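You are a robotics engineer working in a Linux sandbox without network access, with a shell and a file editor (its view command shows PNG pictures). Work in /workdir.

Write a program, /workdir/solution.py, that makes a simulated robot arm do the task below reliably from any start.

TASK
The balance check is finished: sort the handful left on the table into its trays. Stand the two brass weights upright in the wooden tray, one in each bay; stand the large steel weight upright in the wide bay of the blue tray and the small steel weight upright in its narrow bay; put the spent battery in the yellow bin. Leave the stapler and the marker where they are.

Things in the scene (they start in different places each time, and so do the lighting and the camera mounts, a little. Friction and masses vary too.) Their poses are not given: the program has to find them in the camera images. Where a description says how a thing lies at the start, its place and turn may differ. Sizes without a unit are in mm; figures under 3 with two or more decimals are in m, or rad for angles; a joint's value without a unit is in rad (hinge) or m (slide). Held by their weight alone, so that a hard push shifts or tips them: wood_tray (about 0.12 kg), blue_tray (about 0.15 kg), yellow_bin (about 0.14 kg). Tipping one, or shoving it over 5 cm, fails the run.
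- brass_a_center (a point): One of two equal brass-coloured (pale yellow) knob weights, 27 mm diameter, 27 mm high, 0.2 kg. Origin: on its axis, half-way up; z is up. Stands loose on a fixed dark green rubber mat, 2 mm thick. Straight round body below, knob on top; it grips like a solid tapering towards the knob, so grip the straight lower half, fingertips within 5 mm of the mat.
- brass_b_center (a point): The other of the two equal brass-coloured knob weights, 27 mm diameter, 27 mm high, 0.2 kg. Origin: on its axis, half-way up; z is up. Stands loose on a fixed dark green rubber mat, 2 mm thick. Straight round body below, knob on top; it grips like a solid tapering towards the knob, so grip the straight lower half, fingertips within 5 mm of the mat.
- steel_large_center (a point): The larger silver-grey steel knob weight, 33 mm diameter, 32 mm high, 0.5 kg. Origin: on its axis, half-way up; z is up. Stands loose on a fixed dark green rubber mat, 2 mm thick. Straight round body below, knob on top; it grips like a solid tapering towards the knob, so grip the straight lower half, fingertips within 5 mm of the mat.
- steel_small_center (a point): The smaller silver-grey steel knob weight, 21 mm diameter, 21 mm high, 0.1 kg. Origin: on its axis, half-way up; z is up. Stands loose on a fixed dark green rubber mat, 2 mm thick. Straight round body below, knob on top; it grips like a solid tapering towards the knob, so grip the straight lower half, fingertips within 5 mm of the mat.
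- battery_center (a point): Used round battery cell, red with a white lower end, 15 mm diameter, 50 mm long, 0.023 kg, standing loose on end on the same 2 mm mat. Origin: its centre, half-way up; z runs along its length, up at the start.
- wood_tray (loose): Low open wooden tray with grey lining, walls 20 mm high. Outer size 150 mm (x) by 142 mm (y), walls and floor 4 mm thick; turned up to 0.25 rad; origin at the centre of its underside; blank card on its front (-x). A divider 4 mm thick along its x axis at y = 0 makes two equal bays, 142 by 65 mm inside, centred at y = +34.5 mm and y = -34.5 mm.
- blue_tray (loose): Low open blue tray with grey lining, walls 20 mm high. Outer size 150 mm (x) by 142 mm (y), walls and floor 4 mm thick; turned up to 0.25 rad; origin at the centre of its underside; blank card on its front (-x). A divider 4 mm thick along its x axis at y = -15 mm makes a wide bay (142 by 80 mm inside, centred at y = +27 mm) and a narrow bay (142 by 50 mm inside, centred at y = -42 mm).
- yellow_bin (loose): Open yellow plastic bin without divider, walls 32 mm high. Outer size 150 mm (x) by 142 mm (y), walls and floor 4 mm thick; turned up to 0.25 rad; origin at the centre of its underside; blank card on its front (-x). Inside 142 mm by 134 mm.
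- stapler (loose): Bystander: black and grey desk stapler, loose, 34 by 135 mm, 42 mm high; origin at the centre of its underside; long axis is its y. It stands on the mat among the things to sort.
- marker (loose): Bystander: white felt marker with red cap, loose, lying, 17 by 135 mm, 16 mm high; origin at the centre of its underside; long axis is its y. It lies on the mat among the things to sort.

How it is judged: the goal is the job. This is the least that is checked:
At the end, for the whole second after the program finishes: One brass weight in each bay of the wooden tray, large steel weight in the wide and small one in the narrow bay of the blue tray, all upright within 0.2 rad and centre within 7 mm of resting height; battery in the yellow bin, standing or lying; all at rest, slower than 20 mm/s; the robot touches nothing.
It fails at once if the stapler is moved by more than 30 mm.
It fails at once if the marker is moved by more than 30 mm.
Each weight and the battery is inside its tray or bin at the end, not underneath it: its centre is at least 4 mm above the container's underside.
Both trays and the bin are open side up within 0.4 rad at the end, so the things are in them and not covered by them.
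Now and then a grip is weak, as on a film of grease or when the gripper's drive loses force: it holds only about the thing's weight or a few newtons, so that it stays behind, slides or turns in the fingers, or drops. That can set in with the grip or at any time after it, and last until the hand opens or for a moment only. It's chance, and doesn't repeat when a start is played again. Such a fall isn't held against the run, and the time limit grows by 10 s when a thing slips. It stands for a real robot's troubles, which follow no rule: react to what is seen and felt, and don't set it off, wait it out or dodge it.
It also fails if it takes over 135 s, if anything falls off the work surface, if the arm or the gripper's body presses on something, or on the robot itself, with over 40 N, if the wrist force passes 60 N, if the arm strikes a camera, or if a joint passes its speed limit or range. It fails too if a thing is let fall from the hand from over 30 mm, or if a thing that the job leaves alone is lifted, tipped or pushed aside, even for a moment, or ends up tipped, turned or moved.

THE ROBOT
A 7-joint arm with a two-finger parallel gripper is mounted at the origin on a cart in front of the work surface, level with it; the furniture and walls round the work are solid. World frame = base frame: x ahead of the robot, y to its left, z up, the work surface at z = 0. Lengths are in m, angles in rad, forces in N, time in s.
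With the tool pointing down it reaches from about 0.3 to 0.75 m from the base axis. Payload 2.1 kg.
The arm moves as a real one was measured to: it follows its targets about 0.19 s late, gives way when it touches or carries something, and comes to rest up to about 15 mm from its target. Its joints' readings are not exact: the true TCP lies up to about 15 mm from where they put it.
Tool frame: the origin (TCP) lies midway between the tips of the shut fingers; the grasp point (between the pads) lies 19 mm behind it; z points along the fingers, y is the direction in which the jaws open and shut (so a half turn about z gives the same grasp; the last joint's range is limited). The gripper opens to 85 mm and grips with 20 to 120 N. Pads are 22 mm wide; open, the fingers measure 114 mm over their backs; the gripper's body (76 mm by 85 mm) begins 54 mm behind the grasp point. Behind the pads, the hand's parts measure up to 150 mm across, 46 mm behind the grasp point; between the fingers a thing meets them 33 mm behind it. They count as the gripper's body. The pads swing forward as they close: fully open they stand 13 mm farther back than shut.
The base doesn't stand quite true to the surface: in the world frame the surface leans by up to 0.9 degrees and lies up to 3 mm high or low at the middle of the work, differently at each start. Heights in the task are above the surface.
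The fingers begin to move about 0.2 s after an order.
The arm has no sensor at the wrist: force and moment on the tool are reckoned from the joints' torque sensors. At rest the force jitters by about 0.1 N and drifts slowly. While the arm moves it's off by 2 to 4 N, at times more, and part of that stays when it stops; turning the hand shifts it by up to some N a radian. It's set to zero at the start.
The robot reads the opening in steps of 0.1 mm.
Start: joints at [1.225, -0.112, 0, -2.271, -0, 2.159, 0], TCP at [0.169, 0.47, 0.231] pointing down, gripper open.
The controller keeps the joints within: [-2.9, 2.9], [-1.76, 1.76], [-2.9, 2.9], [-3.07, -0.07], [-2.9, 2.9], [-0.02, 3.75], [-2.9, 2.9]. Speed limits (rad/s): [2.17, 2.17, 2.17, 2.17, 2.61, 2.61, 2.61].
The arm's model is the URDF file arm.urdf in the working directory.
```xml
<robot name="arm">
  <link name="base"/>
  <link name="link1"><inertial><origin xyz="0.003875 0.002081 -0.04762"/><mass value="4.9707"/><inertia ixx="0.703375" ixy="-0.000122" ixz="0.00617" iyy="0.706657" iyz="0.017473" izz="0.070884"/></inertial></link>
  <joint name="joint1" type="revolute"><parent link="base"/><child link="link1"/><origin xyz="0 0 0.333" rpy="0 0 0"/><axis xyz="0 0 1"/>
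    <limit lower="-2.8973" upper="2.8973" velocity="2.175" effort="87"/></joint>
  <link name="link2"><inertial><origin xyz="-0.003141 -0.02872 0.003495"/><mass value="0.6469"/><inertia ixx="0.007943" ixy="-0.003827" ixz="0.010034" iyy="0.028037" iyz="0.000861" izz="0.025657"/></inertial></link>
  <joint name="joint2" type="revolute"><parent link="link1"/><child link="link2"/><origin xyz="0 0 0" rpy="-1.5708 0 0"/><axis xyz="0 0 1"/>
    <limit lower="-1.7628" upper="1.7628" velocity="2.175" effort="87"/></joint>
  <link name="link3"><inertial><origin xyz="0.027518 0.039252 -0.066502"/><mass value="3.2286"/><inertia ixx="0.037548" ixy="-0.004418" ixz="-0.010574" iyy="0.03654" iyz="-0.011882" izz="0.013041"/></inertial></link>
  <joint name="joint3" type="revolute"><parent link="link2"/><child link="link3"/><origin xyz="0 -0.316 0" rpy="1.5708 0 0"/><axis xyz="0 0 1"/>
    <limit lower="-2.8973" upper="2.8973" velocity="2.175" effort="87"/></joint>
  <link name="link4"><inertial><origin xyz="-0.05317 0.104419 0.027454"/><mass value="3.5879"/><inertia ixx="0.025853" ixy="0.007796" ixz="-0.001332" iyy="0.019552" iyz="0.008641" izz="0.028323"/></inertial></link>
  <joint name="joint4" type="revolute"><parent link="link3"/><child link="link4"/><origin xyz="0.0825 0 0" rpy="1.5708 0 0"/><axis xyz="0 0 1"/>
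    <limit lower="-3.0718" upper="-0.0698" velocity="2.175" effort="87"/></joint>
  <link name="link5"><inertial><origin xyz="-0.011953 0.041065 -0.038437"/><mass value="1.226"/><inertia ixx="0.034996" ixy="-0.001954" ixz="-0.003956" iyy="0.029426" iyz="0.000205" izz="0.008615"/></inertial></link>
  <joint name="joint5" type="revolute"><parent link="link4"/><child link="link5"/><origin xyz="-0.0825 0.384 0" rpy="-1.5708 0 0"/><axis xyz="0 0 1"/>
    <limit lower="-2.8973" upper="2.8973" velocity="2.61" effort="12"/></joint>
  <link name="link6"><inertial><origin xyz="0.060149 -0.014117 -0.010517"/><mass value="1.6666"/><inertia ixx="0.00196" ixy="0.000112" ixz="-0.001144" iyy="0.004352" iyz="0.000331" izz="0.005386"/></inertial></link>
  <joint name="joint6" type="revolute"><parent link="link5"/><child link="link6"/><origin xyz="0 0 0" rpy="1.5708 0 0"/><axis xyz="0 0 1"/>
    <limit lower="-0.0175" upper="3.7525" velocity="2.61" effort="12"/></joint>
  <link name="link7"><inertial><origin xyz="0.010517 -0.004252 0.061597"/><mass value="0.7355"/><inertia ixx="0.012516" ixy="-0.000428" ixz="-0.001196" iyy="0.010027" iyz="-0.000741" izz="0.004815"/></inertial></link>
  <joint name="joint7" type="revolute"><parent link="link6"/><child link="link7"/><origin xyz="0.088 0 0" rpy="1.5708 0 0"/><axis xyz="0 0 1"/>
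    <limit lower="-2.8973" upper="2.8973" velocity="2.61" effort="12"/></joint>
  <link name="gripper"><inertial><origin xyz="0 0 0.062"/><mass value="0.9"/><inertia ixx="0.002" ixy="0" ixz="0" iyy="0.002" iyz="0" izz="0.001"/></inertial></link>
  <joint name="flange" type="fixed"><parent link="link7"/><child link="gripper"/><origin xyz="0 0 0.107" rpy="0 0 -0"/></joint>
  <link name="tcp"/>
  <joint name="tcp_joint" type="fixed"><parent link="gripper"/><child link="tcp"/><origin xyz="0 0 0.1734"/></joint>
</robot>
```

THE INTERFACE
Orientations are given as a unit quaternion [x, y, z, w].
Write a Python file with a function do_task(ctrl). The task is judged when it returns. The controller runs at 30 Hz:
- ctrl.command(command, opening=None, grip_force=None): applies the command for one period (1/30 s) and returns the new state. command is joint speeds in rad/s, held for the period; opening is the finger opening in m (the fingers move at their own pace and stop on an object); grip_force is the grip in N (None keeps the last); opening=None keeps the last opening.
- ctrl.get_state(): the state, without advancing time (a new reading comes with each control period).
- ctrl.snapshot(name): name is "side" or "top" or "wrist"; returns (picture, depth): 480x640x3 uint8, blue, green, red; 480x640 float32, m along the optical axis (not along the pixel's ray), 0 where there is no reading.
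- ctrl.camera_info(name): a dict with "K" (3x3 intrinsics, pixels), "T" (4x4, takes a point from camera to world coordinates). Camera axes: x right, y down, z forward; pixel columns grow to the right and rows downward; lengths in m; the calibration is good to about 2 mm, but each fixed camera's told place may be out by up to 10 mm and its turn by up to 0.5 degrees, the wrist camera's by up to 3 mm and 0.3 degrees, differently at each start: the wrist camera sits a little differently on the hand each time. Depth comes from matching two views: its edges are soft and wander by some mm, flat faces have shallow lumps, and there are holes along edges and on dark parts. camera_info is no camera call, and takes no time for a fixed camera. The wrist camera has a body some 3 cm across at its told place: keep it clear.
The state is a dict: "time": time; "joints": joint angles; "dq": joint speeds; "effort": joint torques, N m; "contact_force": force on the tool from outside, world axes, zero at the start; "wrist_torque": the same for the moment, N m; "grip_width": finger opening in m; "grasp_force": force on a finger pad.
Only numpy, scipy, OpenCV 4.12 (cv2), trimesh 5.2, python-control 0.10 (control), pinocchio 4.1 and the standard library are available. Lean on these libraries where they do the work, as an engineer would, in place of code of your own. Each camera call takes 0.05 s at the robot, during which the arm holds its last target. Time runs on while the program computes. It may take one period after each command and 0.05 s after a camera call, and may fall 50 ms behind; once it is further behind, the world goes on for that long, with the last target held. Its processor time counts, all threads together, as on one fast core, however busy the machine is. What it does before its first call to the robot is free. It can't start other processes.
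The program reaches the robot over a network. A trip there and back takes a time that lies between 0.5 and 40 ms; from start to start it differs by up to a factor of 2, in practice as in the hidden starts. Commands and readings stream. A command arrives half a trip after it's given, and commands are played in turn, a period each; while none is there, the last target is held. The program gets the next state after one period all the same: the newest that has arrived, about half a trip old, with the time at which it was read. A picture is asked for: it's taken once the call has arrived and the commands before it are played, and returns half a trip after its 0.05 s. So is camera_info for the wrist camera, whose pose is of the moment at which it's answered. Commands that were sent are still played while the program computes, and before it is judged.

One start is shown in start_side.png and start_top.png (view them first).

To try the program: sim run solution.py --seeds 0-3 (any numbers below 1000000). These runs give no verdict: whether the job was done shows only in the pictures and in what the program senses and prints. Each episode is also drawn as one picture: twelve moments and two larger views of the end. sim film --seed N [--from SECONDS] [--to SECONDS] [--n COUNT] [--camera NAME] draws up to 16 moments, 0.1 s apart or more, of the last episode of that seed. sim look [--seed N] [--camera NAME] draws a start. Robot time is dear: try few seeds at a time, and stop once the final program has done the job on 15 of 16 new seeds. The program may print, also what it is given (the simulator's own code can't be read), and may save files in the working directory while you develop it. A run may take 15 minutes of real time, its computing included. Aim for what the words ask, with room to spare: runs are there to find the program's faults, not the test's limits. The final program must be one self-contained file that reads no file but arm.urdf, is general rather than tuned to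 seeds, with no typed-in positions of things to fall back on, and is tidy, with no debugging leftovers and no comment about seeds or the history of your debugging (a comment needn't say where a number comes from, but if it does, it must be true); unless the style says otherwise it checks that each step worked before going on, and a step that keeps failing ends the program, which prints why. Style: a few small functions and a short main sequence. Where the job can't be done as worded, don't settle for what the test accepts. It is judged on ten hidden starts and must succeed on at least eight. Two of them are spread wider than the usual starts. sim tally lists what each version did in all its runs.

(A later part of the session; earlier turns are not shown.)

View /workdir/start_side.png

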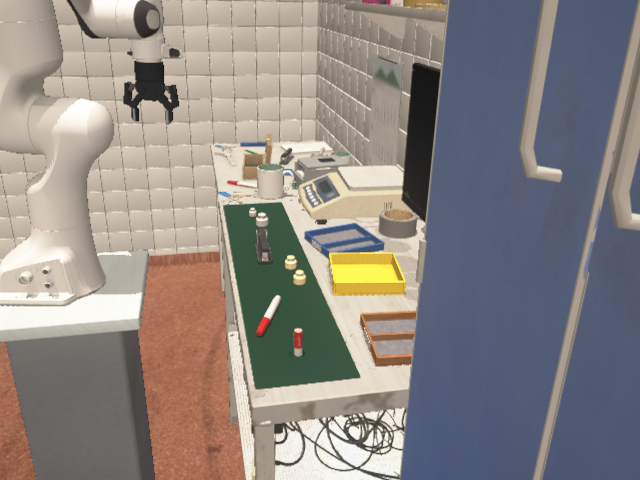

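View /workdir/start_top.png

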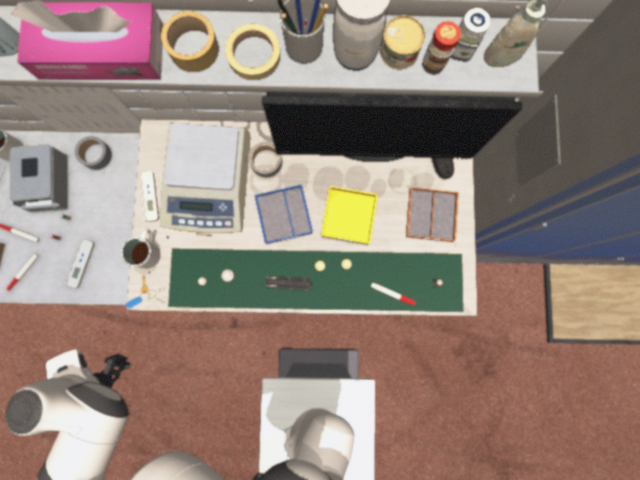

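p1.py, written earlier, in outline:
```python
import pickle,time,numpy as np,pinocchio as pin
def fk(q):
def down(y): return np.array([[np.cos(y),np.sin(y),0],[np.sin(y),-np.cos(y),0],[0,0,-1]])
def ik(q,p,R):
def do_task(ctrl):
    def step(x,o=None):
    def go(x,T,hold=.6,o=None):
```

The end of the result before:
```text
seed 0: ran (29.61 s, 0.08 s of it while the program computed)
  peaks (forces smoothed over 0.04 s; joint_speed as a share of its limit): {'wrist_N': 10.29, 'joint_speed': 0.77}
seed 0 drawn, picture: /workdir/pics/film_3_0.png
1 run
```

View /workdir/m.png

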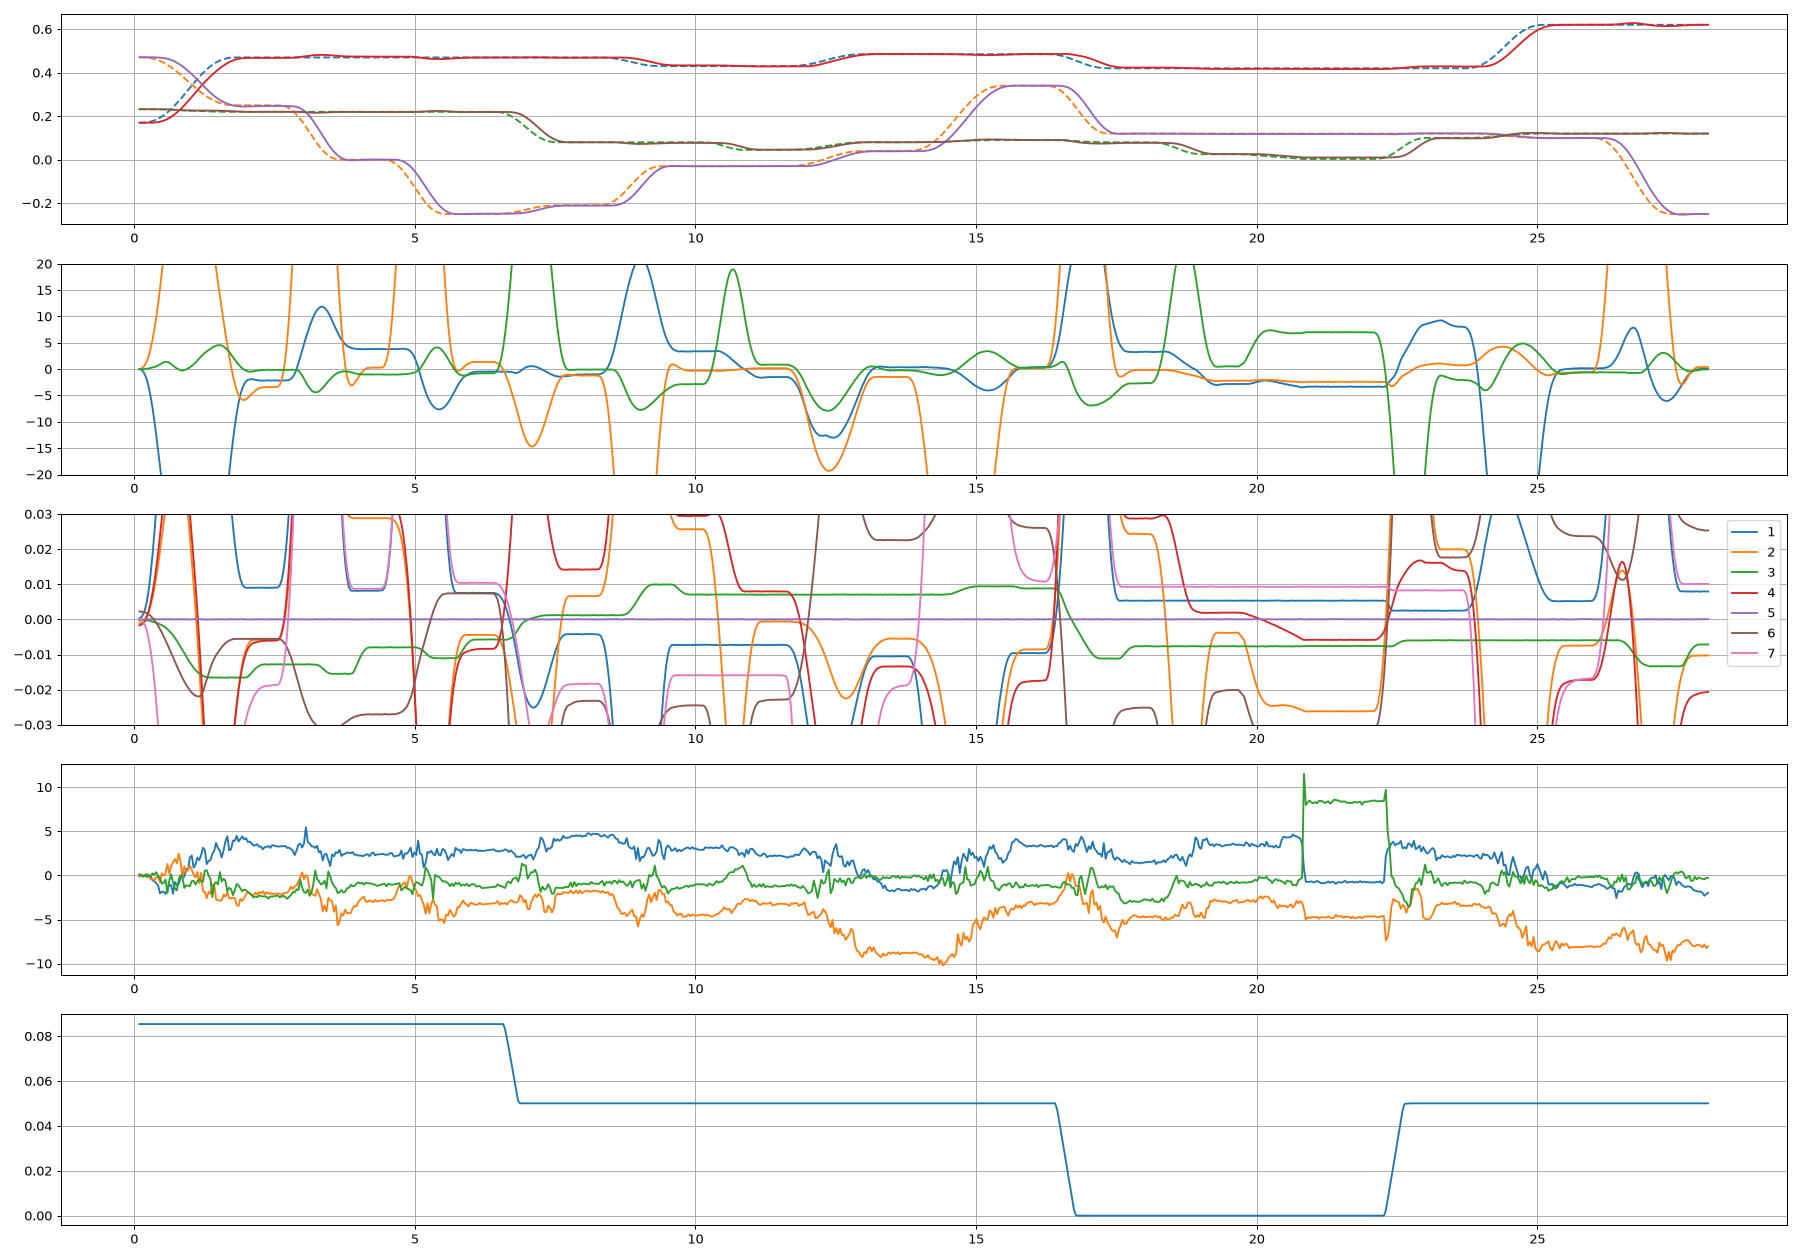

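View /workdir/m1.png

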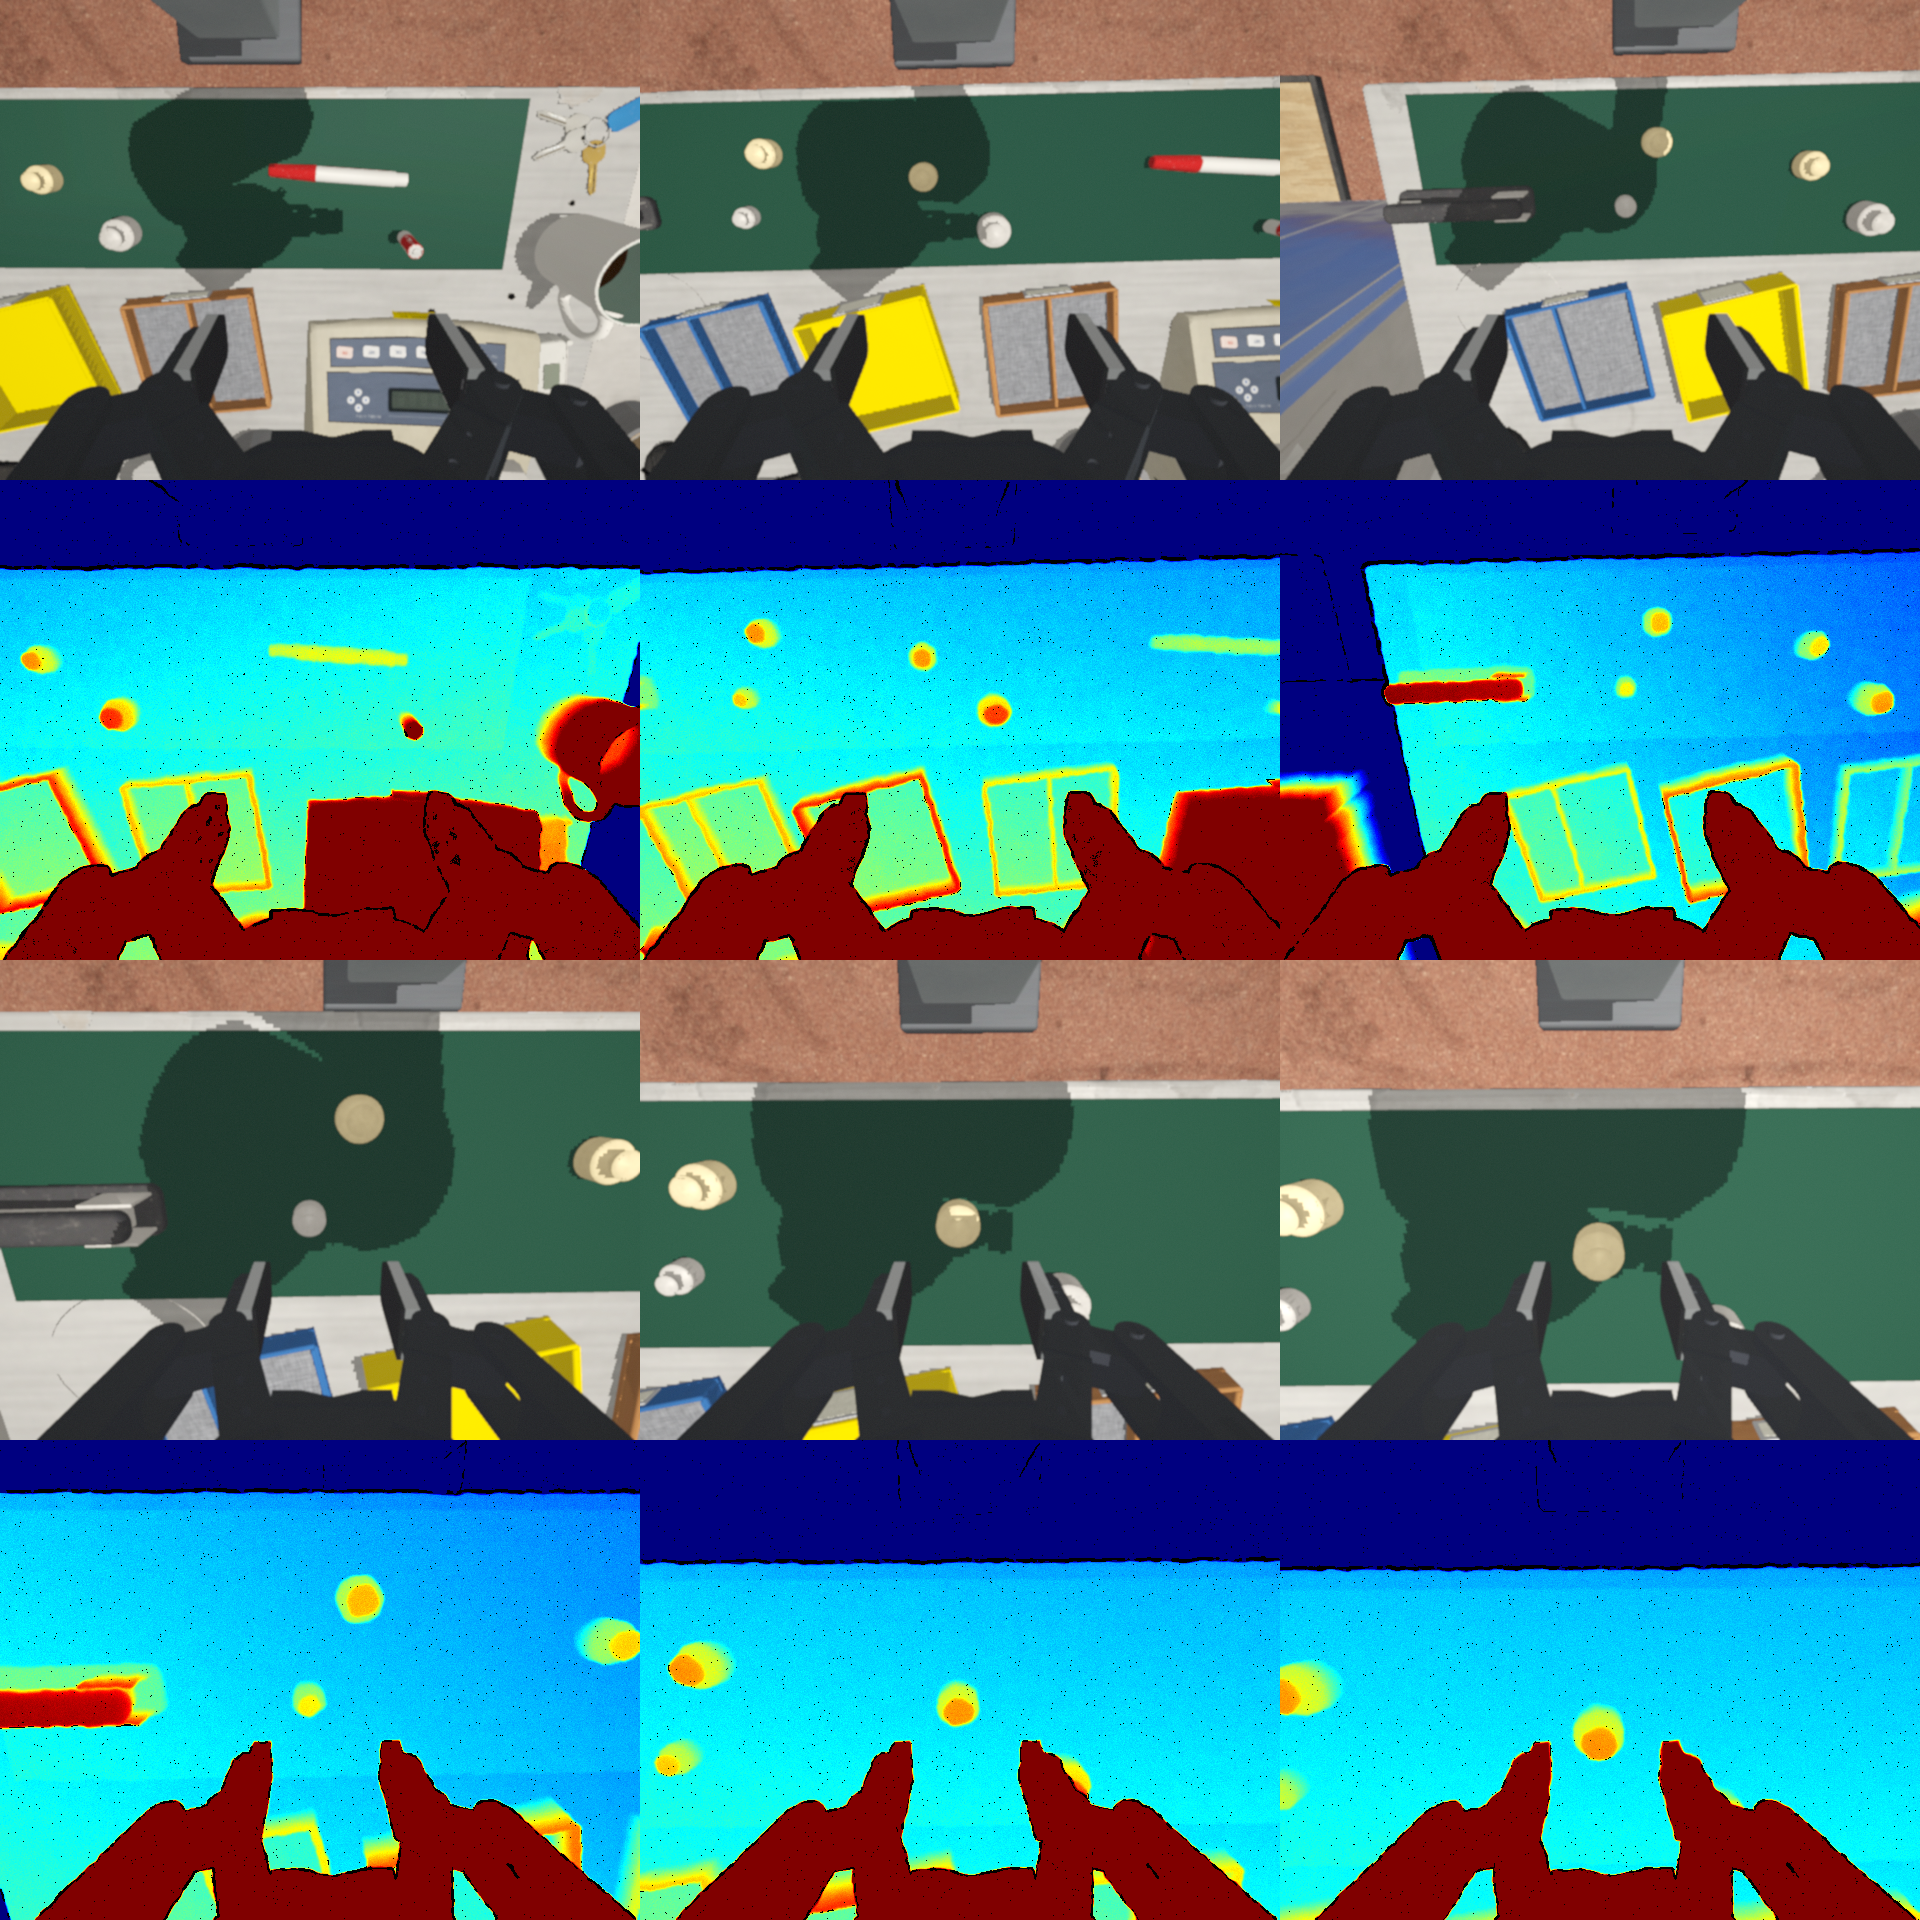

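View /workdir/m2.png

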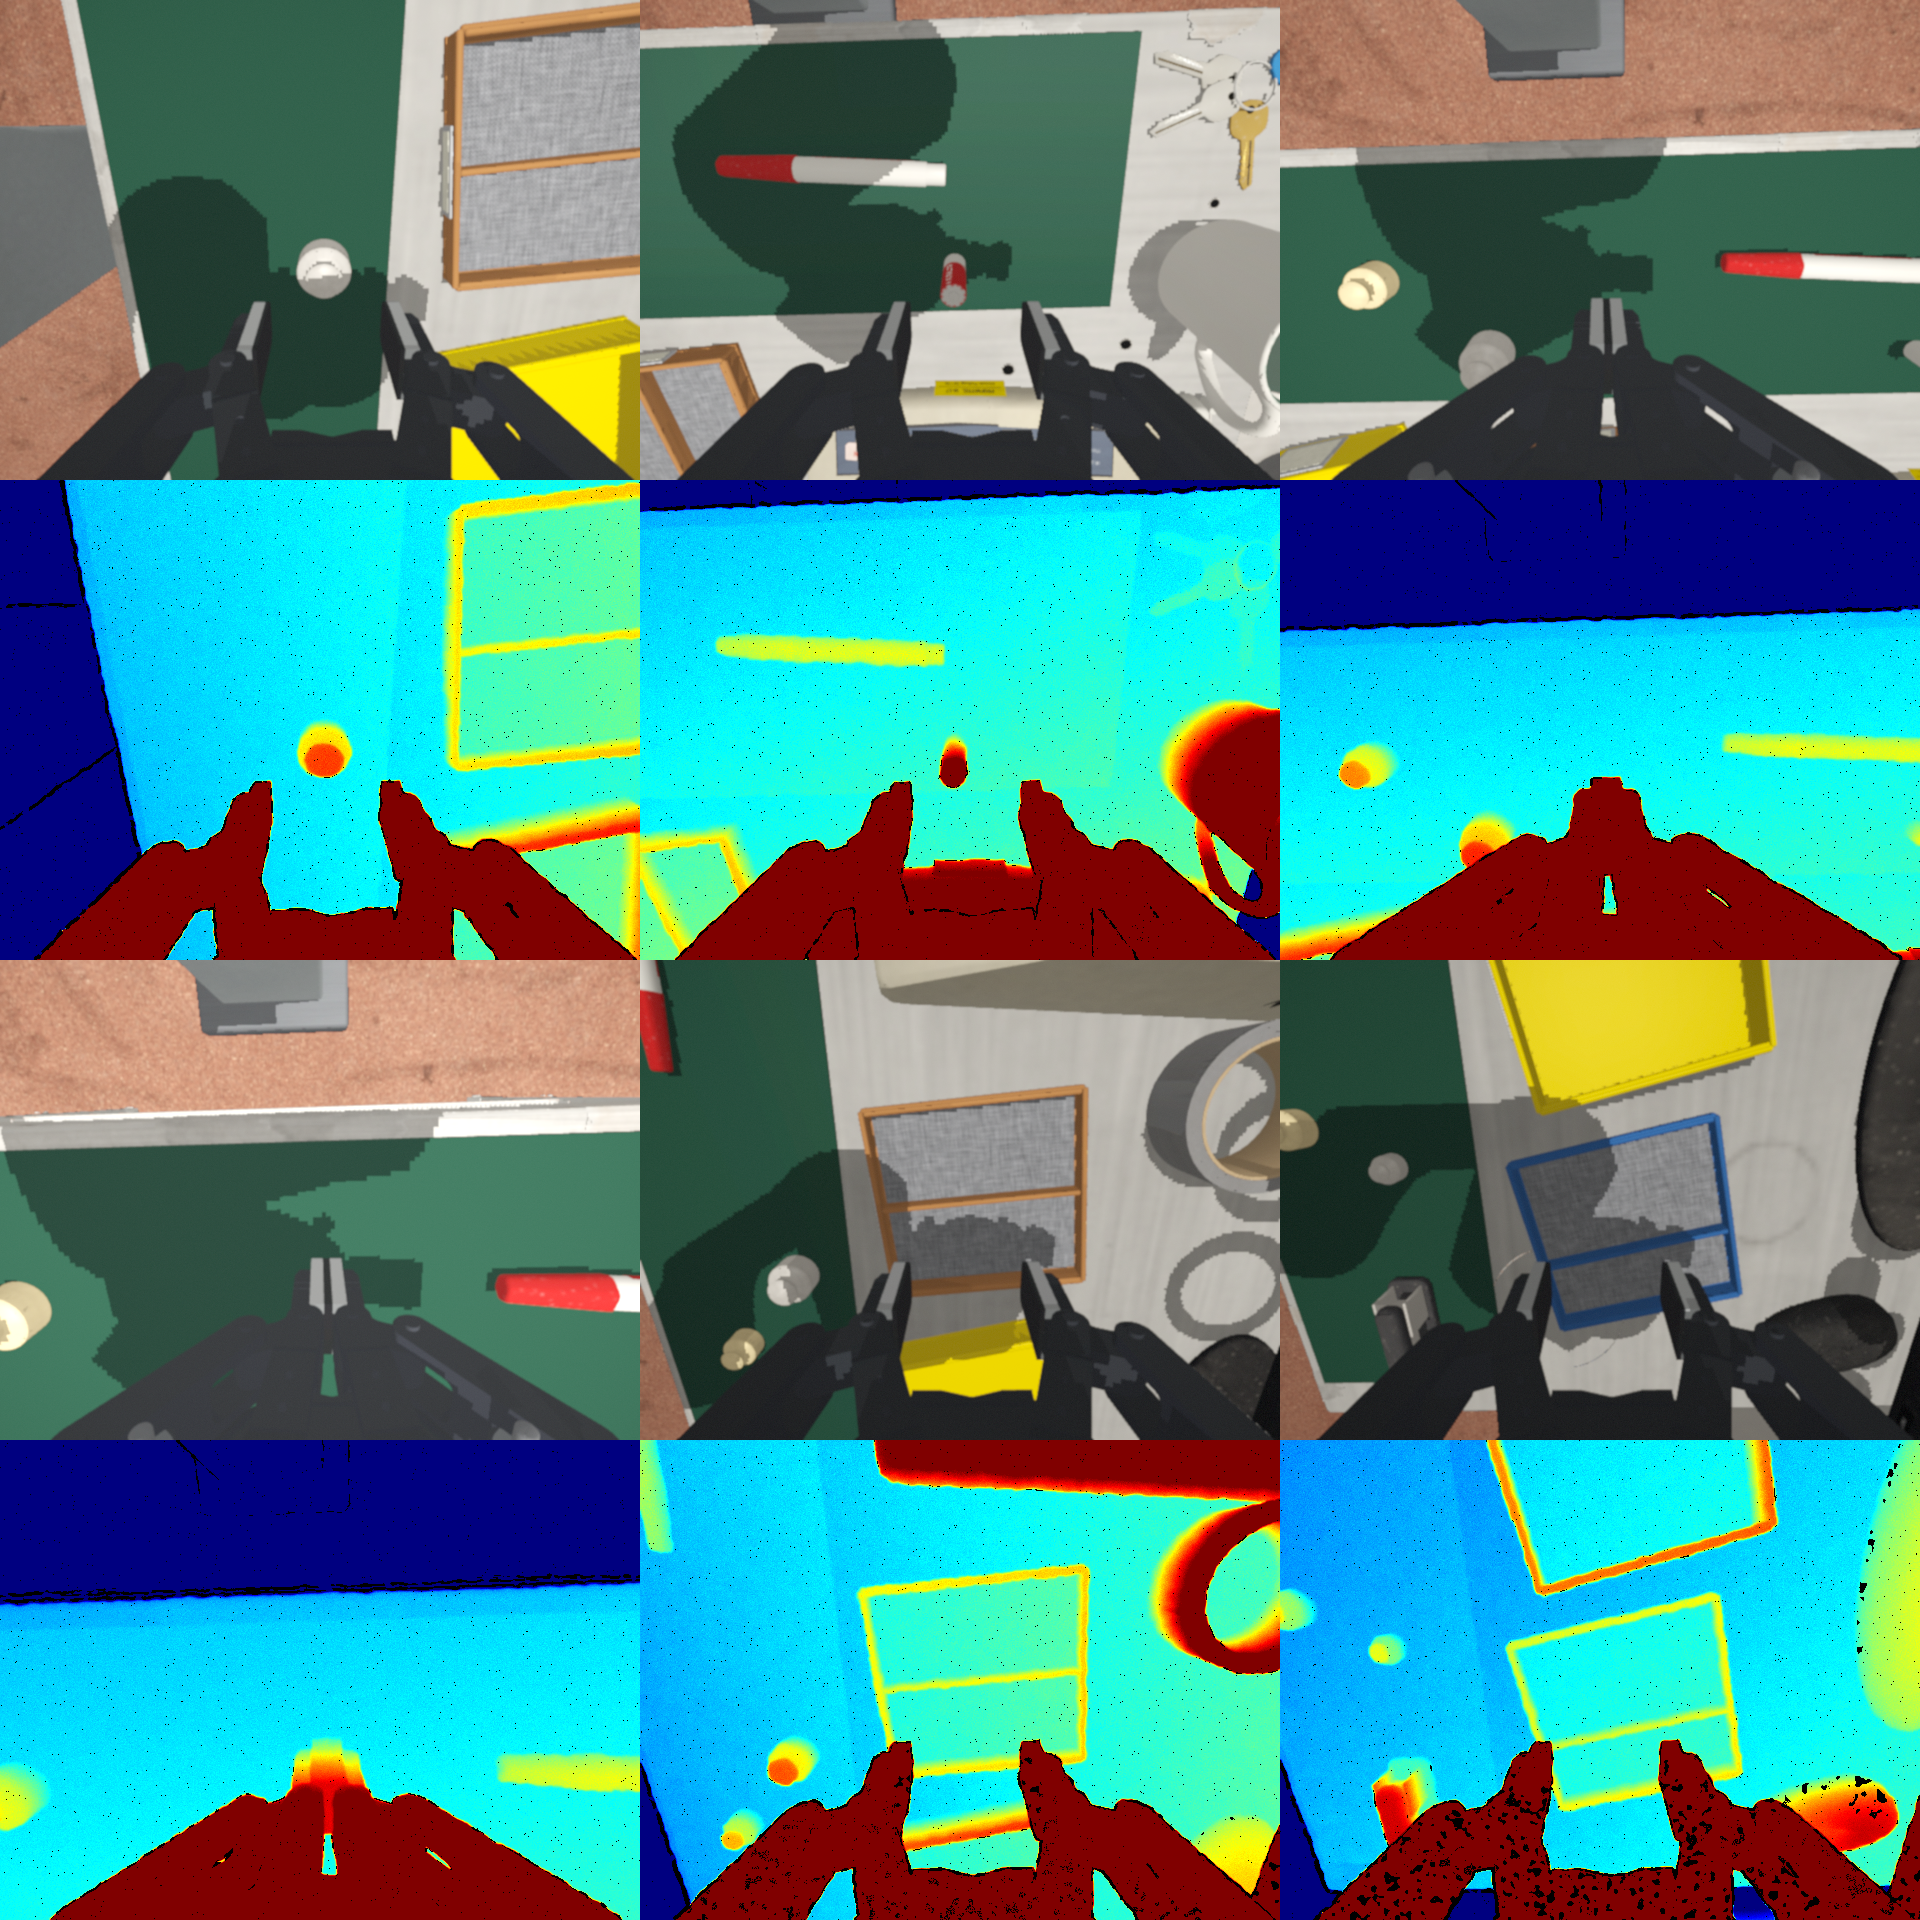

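```bash
cd /workdir; cat > a2.py <<'E'
import pickle,numpy as np,cv2,pinocchio as pin
from scipy.optimize import least_squares
from scipy.signal import savgol_filter
np.set_printoptions(precision=3,suppress=True,linewidth=150)
import matplotlib; matplotlib.use('Agg'); import matplotlib.pyplot as plt
from p1 import m,d,F,fk
log,sh=pickle.load(open('d/p1.pkl','rb'))
t=np.array([l[2]['time'] for l in log]);Qt=np.array([l[1] for l in log]);Q=np.array([l[2]['joints'] for l in log]);dQ=np.array([l[2]['dq'] for l in log])
ddQ=np.gradient(savgol_filter(dQ,5,2,axis=0),t,axis=0)
J=np.array([pin.computeFrameJacobian(m,d,q,m.getFrameId('gripper'),pin.LOCAL_WORLD_ALIGNED).copy() for q in Q])
tauI=np.array([pin.rnea(m,d,q,v,a).copy()-pin.computeGeneralizedGravity(m,d,q) for q,v,a in zip(Q,dQ,ddQ)])
mv=(abs(dQ)>.015)&((t<20.7)|(t>22.6))[:,None]
for dl in [-.033,0,.02,.04,.06,.08,.1,.13]:
    E=np.stack([np.interp(t-dl,t,Qt[:,j]) for j in range(7)],1)-Q
    def r(p):
        Kx=np.repeat(p[:2],3);Dx=np.repeat(p[2:4],3)
        tau=np.einsum('nij,ni->nj',J,Kx*np.einsum('nij,nj->ni',J,E)-Dx*np.einsum('nij,nj->ni',J,dQ))+np.array([40,30,50,25,35,25,10])*E-p[4:11]*dQ-p[11:18]*np.sign(dQ)-tauI*p[25]-p[18:25]*ddQ
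        return tau[mv]
    s=least_squares(r,np.r_[400,15,37,2,4,6,5,5,3,2,1,np.ones(7)*.5,np.ones(7)*.1,1],loss='soft_l1',f_scale=.2)
    print(dl,np.sqrt(np.mean(s.fun**2)),s.x[:4],s.x[4:11],'\n  ',s.x[11:18],s.x[18:])
def cloud(im,z,c):
    K=c['K'];T=c['T'];v,u=np.mgrid[:480,:640]
    return np.stack([(u-K[0,2])/K[0,0]*z,(v-K[1,2])/K[1,1]*z,z],-1)@T[:3,:3].T+T[:3,3]
W=[s for s in sh if s[0]=='wrist']
fig,ax=plt.subplots(3,3,figsize=(20,16));ax=ax.ravel()
for k,i in enumerate([4,8]):
    n,(im,z),c,s=W[i];T=np.linalg.inv(fk(s['joints']).homogeneous);P=cloud(im,z,c)[z>0]@T[:3,:3].T+T[:3,3];C=im[z>0][:,::-1]/255
    s=(P[:,2]<.02)&(P[:,2]>-.08);ax[2*k].scatter(P[s,1],P[s,2],c=P[s,0],s=2,cmap='jet',vmin=-.025,vmax=.01)
    s&=P[:,2]>-.05;ax[2*k+1].scatter(P[s,0],P[s,2],c=C[s],s=2)
for k,(i,xy) in enumerate([(5,(.43,-.03)),(6,(.485,.04)),(7,(.49,.34))]):
    n,(im,z),c,s=W[i];P=cloud(im,z,c)[z>0];s=(np.linalg.norm(P[:,:2]-xy,axis=1)<.03)&(P[:,2]<.07);P=P[s]
    c0=P[P[:,2]>P[:,2].max()-.004,:2].mean(0);print(c0);ax[4+k].scatter(np.linalg.norm(P[:,:2]-c0,axis=1),P[:,2],s=2)
n,(im,z),c,s=W[10];print('touch',fk(s['joints']).translation);P=cloud(im,z,c)[z>0];s=(np.linalg.norm(P[:,:2]-fk(s['joints']).translation[:2],axis=1)<.04)&(P[:,2]<.02);print(np.median(P[s,2])*1e3)
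for k,nm in enumerate(['top','side']):
    n,(im,z),c,s=[s for s in sh if s[0]==nm][-1];P=cloud(im,z,c)[z>0]-fk(s['joints']).translation;s=(abs(P[:,:2]).max(1)<.17)&(P[:,2]>.0)&(P[:,2]<.45)
    a=ax[7+k].scatter(P[s,0],P[s,1 if k==0 else 2],c=P[s,2 if k==0 else 1],s=6,cmap='jet');plt.colorbar(a)
for a in ax:a.grid();a.set_aspect('equal')
plt.tight_layout();plt.savefig('m.png',dpi=90)
cv2.imwrite('m1.png',np.hstack([s[1][0] for s in sh[-2:]]))
E
python a2.py
```

View /workdir/m.png

View /workdir/m1.png

```text
-0.033 0.2623277168241322 [-40.452   0.643 -14.403   0.23 ] [   9.607    7.826   -6.21     7.002 -258.366    4.622    2.19 ] 
   [  0.526   0.356   0.634   0.392 235.686   0.694   0.189] [   0.904    0.994    0.285    0.672 2007.48     0.534    0.222   -0.156]
0 0.239459052545437 [-21.847   1.366  -9.863   0.333] [ 8.531  7.304 -4.178  6.405 -7.156  4.083  1.933] 
   [  0.481   0.326   0.579   0.377 115.342   0.676   0.179] [    0.67      0.751     0.226     0.515 -2000.872     0.404     0.161    -0.03 ]
0.02 0.2301933079282912 [-16.873   1.794  -8.643   0.375] [   7.874    6.945   -3.724    6.004 -209.751    3.712    1.766] 
   [  0.446   0.304   0.565   0.363 -58.064   0.671   0.176] [   0.545    0.625    0.21     0.422 -390.652    0.335    0.125    0.003]
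0.04 0.22334708237654416 [-22.106   1.973  -9.027   0.36 ] [  7.23    6.535  -3.587   5.582 403.842   3.335   1.596] 
   [   0.401    0.276    0.559    0.338 -309.649    0.667    0.169] [  0.43    0.513   0.206   0.331 395.851   0.272   0.088  -0.003]
0.06 0.2178809776646316 [-45.316   1.337 -11.358   0.221] [   6.573    5.984   -3.32     5.13  -236.612    2.961    1.417] 
   [  0.35    0.242   0.55    0.3   163.978   0.656   0.154] [   0.333    0.414    0.207    0.249 2666.126    0.218    0.052   -0.052]
0.08 0.21269866382252542 [-79.735  -0.166 -13.915  -0.002] [   5.879    5.293   -2.511    4.659 -991.37     2.594    1.234] 
   [   0.305    0.209    0.526    0.26  -168.17     0.635    0.13 ] [   0.251    0.318    0.199    0.182 -411.285    0.171    0.024   -0.106]
0.1 0.20794848197731738 [-110.094   -1.759  -14.826   -0.177] [   5.152    4.569   -1.485    4.191 1521.613    2.216    1.049] 
   [    0.276     0.182     0.496     0.23  -1630.048     0.611     0.106] [   0.171    0.212    0.178    0.122 3341.68     0.121    0.003   -0.122]
0.13 0.2029705750757709 [-131.912   -2.862  -12.79    -0.215] [   4.012    3.565   -0.719    3.478 1807.056    1.555    0.755] 
   [   0.257    0.162    0.468    0.208 -484.122    0.593    0.092] [    0.07      0.063     0.131     0.043 -1813.344     0.054    -0.015    -0.088]
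[ 0.426 -0.032]
[0.46  0.033]
[0.492 0.333]
touch [0.417 0.118 0.01 ]
10.143738816506751
```

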